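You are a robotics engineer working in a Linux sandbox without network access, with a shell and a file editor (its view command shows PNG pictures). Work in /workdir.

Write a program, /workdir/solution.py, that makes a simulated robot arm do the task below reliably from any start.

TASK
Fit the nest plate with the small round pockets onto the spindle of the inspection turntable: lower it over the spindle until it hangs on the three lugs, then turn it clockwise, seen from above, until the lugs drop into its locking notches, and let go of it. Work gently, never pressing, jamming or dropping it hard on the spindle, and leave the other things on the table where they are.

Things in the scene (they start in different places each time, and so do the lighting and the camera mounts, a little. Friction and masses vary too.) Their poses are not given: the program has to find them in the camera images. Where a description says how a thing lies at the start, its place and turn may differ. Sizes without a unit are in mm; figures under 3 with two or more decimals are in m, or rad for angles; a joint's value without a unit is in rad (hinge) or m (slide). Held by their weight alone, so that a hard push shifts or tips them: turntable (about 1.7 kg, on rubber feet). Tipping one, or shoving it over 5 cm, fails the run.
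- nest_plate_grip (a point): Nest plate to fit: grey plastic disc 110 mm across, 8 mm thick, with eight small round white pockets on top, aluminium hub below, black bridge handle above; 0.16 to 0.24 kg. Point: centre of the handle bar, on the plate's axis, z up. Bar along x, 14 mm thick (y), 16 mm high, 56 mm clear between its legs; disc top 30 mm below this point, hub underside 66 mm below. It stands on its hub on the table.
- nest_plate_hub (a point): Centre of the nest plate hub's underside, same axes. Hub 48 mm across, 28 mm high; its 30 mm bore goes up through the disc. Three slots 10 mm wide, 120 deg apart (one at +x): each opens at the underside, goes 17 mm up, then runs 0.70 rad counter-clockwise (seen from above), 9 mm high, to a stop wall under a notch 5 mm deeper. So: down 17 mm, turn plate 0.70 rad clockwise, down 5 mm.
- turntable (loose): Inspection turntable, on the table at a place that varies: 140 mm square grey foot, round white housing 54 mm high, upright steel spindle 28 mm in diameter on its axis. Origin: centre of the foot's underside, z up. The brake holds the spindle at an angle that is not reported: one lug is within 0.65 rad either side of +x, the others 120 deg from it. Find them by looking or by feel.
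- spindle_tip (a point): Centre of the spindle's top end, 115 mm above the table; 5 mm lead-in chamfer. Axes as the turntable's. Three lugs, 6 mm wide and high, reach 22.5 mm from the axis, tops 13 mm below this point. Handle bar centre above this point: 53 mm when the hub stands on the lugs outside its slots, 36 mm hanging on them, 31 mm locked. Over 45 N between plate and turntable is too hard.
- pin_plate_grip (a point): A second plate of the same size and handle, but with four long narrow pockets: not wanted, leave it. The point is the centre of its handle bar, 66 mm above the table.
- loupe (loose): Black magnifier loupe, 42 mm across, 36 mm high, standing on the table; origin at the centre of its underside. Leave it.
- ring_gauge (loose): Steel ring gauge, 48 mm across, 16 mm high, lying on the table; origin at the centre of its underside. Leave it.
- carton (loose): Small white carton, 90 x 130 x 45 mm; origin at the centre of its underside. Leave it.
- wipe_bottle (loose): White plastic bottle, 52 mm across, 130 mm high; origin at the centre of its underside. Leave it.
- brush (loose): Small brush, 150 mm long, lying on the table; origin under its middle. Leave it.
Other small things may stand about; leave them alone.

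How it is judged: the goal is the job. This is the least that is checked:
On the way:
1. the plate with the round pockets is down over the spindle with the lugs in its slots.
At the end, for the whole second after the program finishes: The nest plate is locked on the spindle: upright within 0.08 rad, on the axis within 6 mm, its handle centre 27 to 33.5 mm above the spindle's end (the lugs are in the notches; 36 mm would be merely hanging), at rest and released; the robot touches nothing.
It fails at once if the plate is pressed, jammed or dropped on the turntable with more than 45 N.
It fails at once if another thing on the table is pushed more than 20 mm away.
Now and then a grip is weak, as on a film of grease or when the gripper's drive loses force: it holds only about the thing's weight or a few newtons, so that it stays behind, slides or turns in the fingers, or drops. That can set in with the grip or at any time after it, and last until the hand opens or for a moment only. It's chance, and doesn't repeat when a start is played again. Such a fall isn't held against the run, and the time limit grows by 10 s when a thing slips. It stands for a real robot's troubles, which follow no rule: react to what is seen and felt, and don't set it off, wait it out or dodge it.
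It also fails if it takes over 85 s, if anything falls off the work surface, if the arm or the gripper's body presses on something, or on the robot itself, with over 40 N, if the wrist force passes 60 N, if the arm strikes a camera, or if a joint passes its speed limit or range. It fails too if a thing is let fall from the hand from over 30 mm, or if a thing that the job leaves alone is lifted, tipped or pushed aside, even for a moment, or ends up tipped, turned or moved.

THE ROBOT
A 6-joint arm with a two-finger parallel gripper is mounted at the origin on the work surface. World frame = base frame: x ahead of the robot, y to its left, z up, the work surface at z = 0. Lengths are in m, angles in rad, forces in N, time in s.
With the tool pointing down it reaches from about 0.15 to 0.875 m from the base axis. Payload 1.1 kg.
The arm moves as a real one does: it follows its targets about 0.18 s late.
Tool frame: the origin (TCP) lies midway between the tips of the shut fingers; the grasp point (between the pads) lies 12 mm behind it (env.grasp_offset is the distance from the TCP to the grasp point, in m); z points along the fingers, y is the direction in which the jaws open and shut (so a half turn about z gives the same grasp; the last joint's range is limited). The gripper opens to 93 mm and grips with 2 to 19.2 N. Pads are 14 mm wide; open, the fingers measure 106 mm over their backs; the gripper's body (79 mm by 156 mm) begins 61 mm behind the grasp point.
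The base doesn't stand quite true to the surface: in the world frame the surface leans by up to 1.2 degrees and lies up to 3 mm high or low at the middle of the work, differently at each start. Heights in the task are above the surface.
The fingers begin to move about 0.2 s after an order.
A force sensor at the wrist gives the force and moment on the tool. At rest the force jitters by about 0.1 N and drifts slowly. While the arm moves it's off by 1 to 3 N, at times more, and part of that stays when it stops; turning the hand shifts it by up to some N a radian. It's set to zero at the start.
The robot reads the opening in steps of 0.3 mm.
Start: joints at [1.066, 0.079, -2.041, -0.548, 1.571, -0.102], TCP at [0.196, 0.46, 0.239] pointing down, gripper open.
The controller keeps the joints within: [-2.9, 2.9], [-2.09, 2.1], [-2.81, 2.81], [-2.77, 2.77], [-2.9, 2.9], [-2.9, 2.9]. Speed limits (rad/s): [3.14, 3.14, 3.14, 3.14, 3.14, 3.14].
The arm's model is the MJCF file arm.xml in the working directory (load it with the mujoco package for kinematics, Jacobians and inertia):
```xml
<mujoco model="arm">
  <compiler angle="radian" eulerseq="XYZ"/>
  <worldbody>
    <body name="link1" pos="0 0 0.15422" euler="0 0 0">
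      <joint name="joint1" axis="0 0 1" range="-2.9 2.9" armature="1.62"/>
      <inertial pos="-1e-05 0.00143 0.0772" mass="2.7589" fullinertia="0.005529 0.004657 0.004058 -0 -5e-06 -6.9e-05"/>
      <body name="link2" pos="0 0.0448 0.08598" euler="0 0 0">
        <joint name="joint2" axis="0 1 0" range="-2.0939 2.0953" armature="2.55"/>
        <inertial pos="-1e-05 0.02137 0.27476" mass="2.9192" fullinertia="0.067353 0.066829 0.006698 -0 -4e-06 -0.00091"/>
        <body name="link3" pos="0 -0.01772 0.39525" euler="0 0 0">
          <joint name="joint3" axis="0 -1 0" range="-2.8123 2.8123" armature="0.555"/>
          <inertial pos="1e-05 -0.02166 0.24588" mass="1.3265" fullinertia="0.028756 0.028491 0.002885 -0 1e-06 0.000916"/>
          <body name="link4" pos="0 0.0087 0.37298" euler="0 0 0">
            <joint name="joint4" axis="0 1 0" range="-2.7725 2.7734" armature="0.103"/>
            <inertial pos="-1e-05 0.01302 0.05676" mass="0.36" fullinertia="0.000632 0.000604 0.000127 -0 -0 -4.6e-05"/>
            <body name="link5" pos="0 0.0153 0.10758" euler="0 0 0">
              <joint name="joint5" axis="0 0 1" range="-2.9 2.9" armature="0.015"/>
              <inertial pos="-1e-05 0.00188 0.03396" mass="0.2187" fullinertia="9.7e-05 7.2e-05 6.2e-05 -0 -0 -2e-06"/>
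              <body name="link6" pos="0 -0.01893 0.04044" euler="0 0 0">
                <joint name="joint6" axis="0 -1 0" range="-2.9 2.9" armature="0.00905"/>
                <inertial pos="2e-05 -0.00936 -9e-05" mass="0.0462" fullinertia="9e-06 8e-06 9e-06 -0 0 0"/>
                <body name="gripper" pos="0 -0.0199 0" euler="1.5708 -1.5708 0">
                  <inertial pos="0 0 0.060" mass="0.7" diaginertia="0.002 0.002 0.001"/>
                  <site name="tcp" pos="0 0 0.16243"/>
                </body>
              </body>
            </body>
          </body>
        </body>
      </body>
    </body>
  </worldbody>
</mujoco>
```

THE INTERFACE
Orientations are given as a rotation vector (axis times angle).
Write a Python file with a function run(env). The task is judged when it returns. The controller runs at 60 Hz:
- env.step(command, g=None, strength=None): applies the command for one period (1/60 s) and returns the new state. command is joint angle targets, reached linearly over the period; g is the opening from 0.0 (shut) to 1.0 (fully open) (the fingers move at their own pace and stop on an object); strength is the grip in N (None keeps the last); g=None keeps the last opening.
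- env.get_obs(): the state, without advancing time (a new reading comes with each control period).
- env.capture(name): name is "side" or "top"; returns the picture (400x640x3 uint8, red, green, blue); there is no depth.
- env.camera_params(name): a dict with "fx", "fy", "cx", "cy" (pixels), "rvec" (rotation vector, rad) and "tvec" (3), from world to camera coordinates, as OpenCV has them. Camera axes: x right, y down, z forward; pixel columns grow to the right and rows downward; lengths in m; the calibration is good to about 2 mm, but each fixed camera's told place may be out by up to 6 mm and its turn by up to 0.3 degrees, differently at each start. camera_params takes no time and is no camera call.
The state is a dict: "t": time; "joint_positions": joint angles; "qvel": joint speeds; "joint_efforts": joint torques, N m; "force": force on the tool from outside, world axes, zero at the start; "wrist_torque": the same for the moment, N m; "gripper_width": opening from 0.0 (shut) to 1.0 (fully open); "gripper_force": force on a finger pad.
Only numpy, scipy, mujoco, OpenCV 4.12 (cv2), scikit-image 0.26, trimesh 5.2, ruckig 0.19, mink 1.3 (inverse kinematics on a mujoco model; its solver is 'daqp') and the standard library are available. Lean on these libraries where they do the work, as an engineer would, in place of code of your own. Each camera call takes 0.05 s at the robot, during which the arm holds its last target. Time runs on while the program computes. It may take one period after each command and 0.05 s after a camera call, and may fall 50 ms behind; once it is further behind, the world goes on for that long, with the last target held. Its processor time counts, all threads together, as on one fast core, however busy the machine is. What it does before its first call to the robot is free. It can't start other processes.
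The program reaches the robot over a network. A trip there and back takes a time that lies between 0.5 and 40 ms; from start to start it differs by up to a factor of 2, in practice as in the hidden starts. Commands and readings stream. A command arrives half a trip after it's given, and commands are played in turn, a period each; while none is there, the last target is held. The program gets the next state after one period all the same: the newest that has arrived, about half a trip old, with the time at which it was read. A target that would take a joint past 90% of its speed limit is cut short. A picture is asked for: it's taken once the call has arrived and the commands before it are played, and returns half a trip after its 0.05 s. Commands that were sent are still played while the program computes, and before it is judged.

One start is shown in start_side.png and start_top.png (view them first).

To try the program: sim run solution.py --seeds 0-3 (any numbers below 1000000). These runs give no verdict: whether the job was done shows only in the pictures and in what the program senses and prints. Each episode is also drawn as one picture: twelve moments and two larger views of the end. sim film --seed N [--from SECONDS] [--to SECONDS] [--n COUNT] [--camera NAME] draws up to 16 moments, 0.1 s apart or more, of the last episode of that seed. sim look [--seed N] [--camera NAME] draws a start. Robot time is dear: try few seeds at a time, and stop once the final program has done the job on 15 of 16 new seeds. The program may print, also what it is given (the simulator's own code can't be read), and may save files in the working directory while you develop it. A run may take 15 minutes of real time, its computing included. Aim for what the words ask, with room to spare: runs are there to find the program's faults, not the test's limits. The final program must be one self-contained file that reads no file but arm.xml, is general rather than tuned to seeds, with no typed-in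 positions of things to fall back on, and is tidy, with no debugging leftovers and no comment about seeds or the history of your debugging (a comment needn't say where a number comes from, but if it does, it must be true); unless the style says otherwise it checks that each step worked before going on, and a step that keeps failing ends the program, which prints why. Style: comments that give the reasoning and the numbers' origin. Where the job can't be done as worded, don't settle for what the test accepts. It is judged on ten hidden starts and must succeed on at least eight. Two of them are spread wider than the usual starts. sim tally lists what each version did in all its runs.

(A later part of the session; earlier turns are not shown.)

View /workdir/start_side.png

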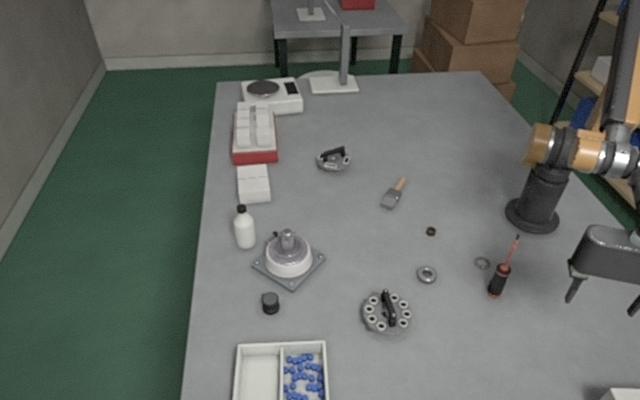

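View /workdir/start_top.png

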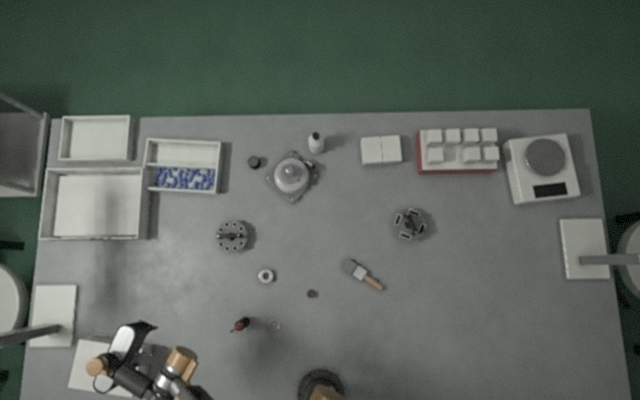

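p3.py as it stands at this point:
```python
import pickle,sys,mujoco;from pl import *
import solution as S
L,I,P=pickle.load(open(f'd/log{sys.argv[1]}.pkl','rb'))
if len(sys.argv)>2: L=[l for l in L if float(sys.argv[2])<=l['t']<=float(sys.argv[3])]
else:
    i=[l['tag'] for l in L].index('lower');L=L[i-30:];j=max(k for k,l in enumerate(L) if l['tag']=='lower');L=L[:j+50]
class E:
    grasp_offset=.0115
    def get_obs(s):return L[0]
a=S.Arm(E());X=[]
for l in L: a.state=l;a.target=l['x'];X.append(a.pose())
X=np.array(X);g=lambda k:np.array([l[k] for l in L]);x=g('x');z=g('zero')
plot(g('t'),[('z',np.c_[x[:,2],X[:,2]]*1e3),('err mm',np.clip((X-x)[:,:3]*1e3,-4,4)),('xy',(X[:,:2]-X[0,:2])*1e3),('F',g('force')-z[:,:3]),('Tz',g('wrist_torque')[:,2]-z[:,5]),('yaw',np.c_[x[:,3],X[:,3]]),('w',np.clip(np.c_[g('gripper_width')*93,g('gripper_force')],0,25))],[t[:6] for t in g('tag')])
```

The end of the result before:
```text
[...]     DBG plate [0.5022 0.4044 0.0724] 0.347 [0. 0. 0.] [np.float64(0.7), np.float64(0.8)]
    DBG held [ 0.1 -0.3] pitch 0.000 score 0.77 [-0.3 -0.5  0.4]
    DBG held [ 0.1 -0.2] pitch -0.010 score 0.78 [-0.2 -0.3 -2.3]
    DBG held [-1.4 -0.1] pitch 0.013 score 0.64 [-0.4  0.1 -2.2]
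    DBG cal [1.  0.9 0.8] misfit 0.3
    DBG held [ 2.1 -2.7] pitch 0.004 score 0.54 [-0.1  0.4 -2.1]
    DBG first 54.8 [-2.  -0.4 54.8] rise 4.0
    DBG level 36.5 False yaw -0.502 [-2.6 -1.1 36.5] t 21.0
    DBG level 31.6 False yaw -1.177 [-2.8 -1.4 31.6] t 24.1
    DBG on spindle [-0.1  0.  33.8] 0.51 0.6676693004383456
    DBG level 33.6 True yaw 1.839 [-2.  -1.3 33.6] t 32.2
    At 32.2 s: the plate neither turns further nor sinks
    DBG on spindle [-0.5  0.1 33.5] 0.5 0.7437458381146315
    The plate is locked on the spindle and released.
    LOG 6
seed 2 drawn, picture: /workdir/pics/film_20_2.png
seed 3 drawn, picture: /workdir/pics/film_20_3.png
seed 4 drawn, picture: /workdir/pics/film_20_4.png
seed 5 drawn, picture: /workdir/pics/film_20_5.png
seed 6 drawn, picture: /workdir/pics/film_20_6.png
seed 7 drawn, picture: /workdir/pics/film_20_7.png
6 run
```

```bash
cd /workdir; python p3.py 4 24 50; cat > p4.py <<'E'
import pickle,sys,numpy as np,cv2,solution as S
L,I,P=pickle.load(open(f'd/log{sys.argv[1]}.pkl','rb'))
class E:
    grasp_offset=.0115
    def get_obs(s):return L[0]
    def camera_params(s,n):return P[n]
a=S.Arm(E());c=S.Camera(E(),'side');out=[];last=-1
for n,k,im in I:
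    if n!='side' or k==0 or k==last: continue
    last=k;a.state=L[k-1];p,_=a.tool()
    if p[2]>.23: continue
    u=c.project(p-(0,0,.02+.06*(a.opening>.03))).astype(int)
    x=cv2.resize(im[u[1]-32:u[1]+32,u[0]-32:u[0]+32],(380,380),interpolation=cv2.INTER_CUBIC);cv2.putText(x,'%.1f'%L[k-1]['t'],(5,20),0,.7,(255,0,0),2);out.append(x)
while len(out)%5: out.append(out[0]*0)
cv2.imwrite('d/z.png',np.vstack([np.hstack(out[i:i+5]) for i in range(0,len(out),5)])[...,::-1])
E
python p4.py 4
```

View /workdir/d/p.png

View /workdir/d/z.png

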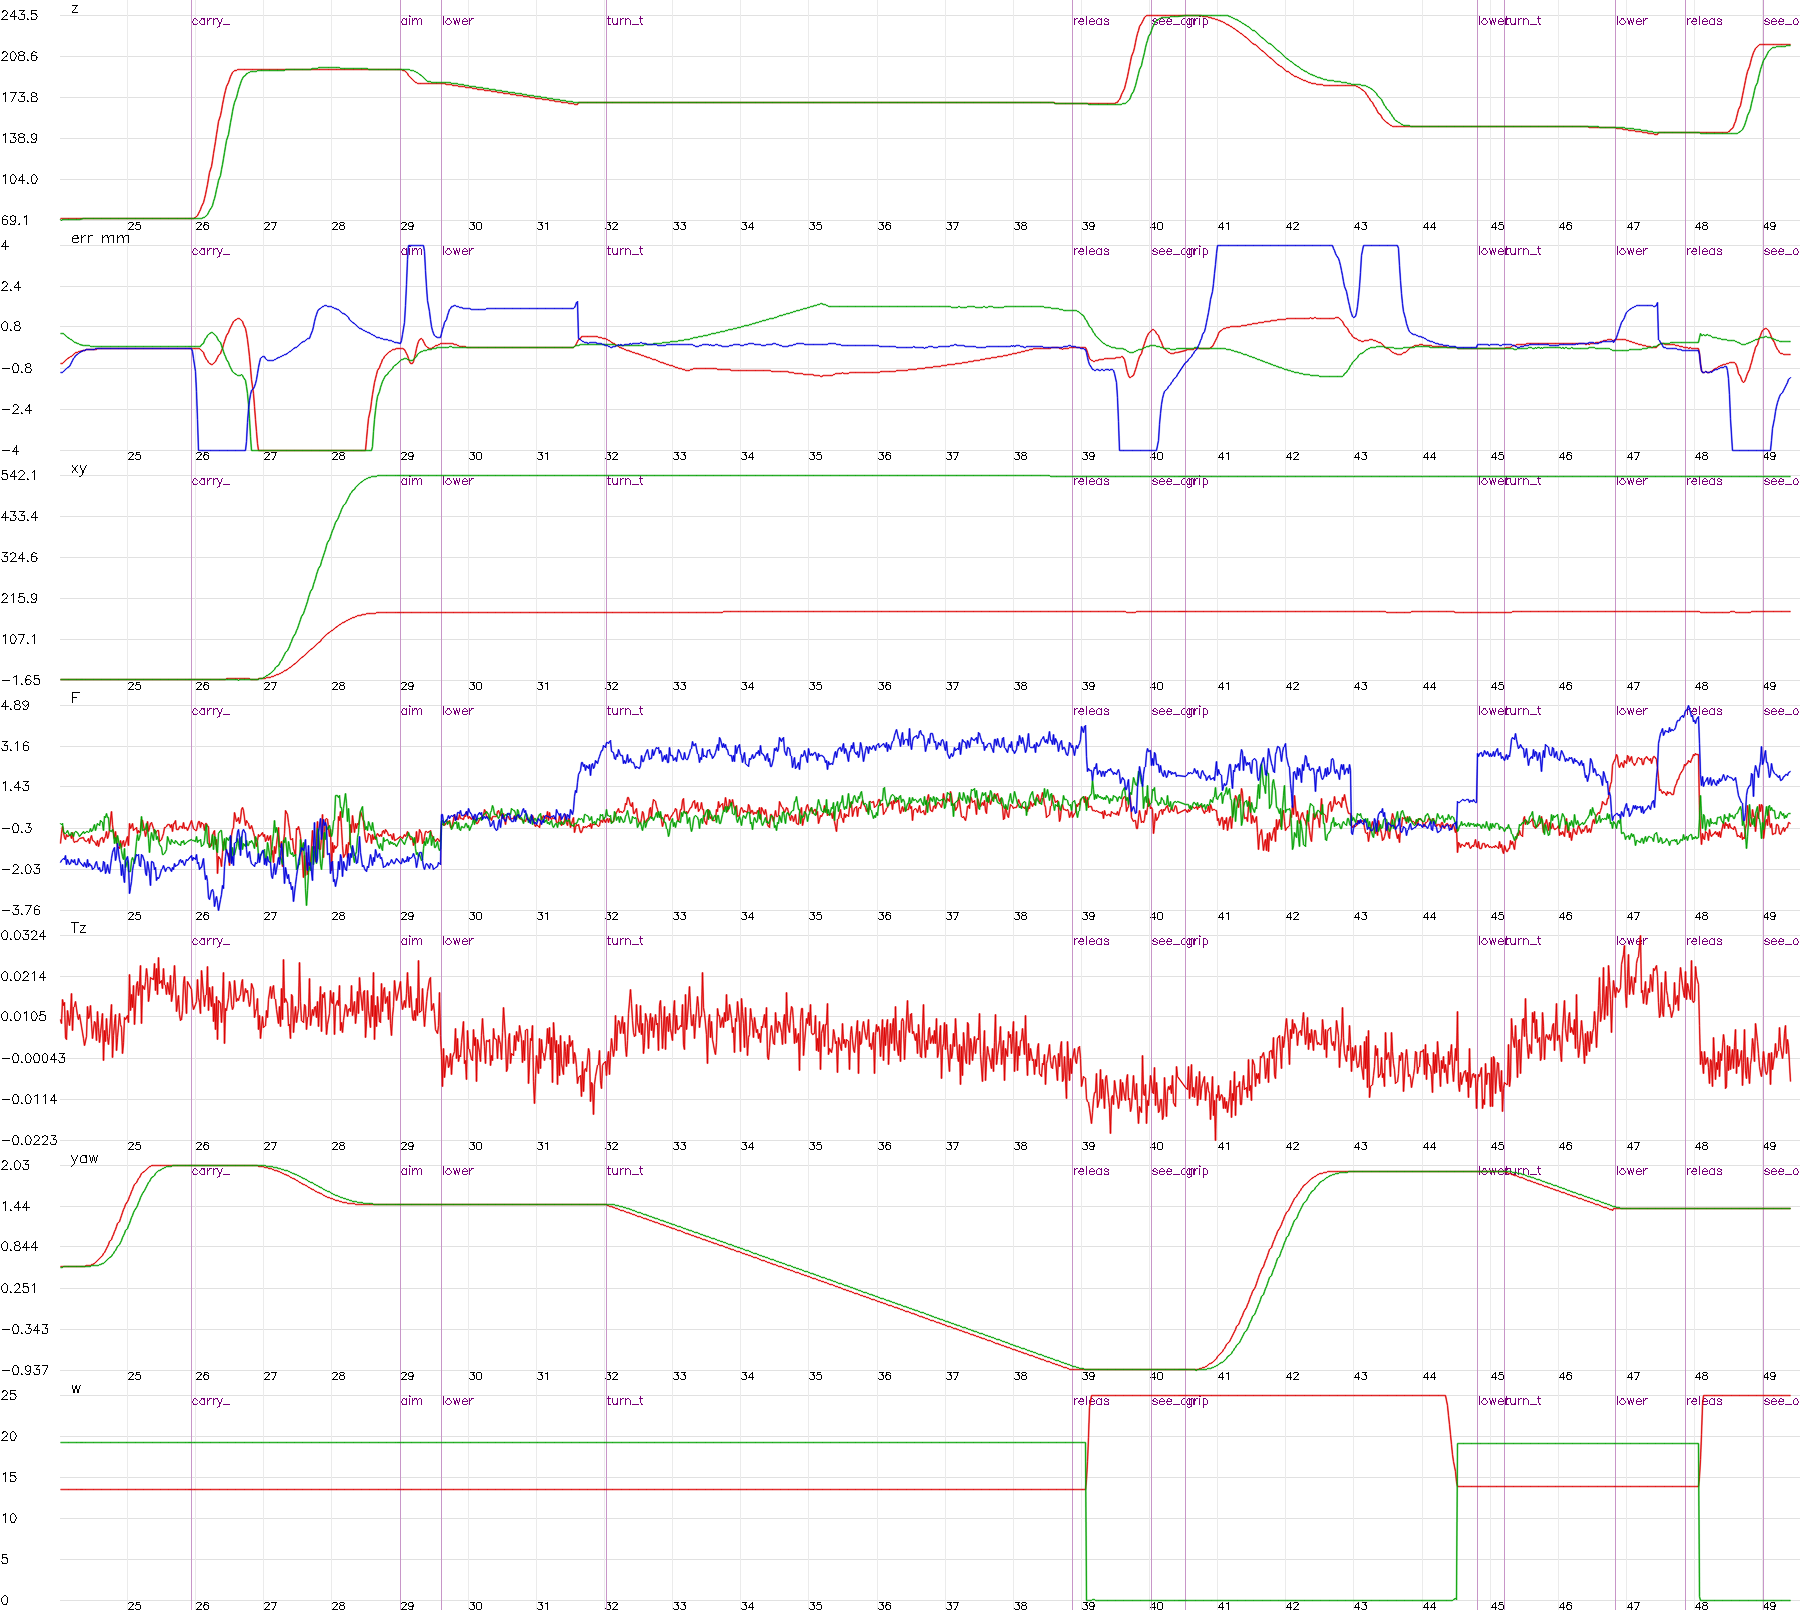

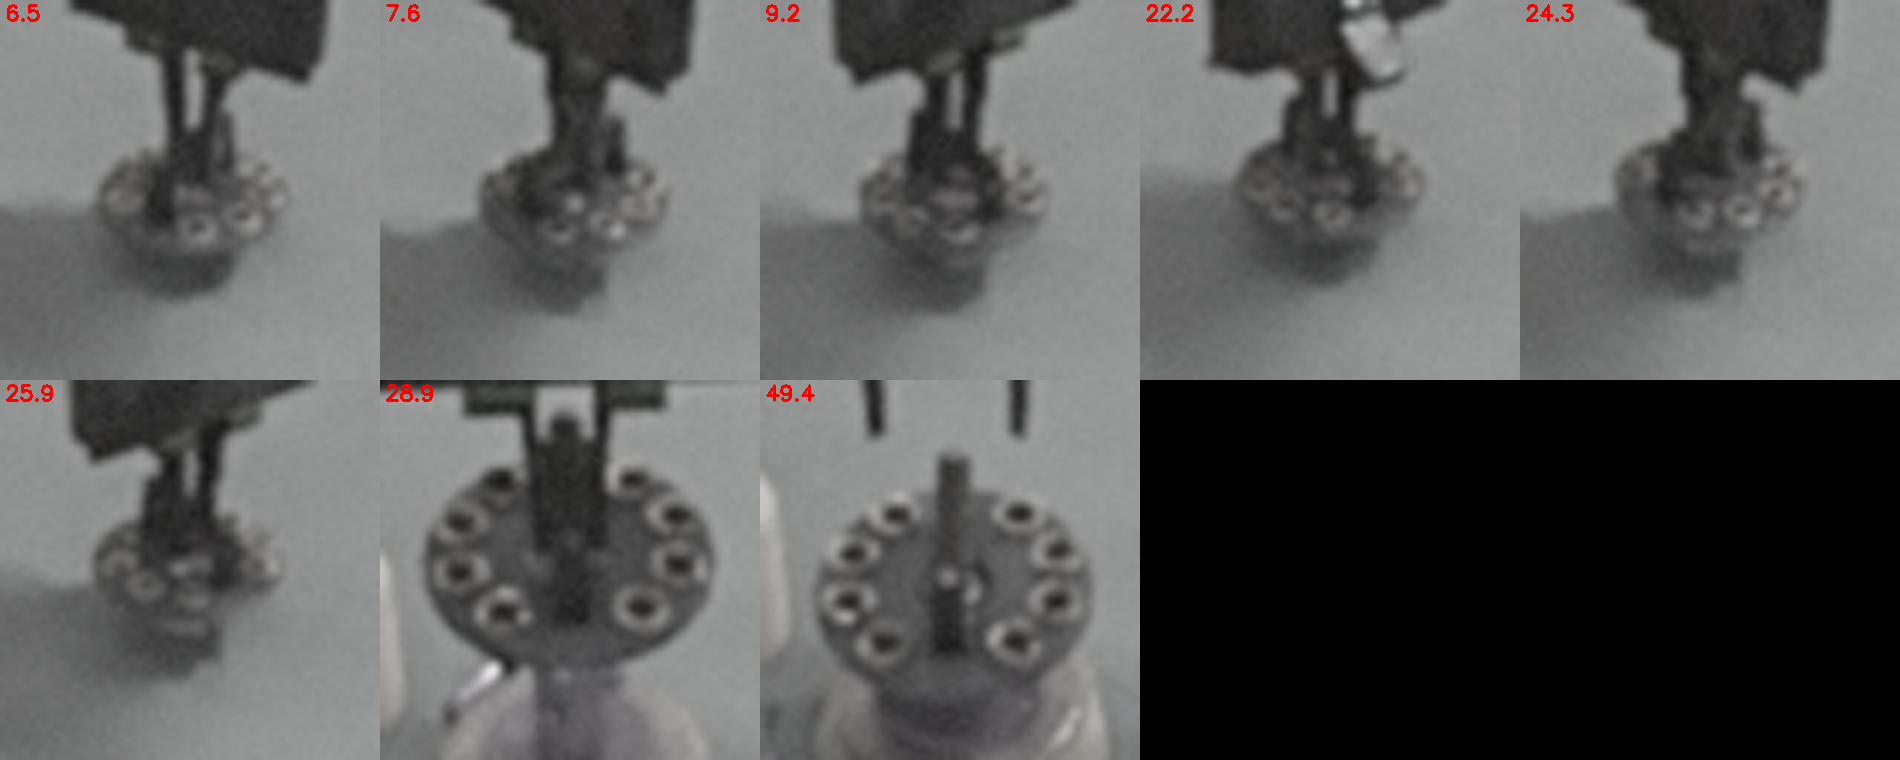

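```bash
cd /workdir; sim film --seed 4 --from 38 --to 40.2 --n 12; python p3.py 4 31 40
```

View /workdir/d/p.png

```text
picture: /workdir/pics/part_0_4.png
```

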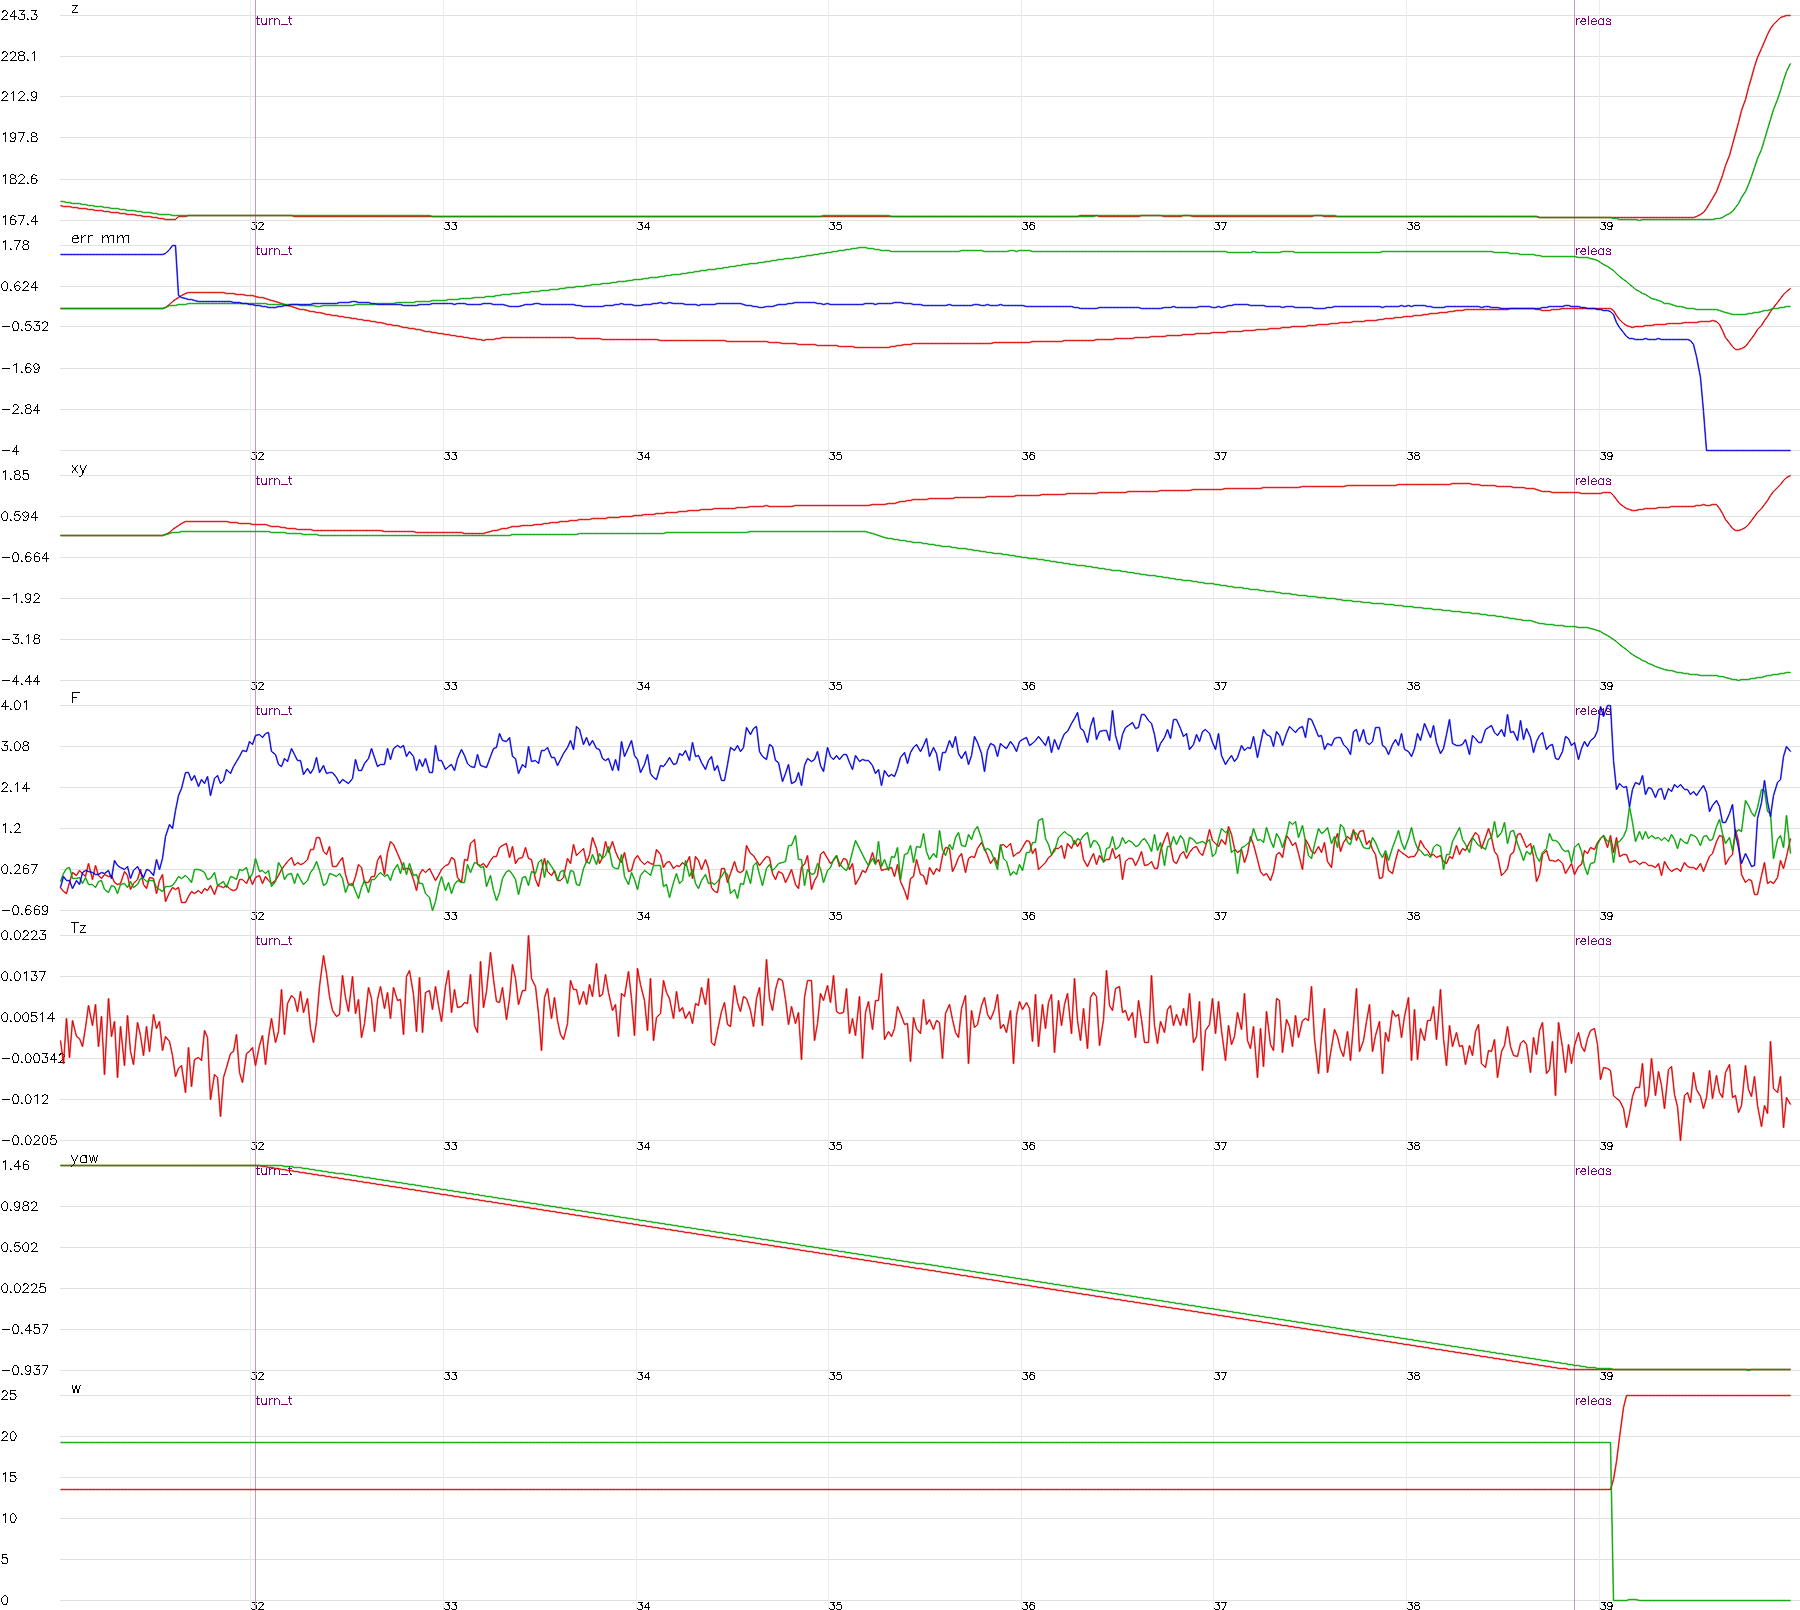

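View /workdir/pics/part_0_4.png

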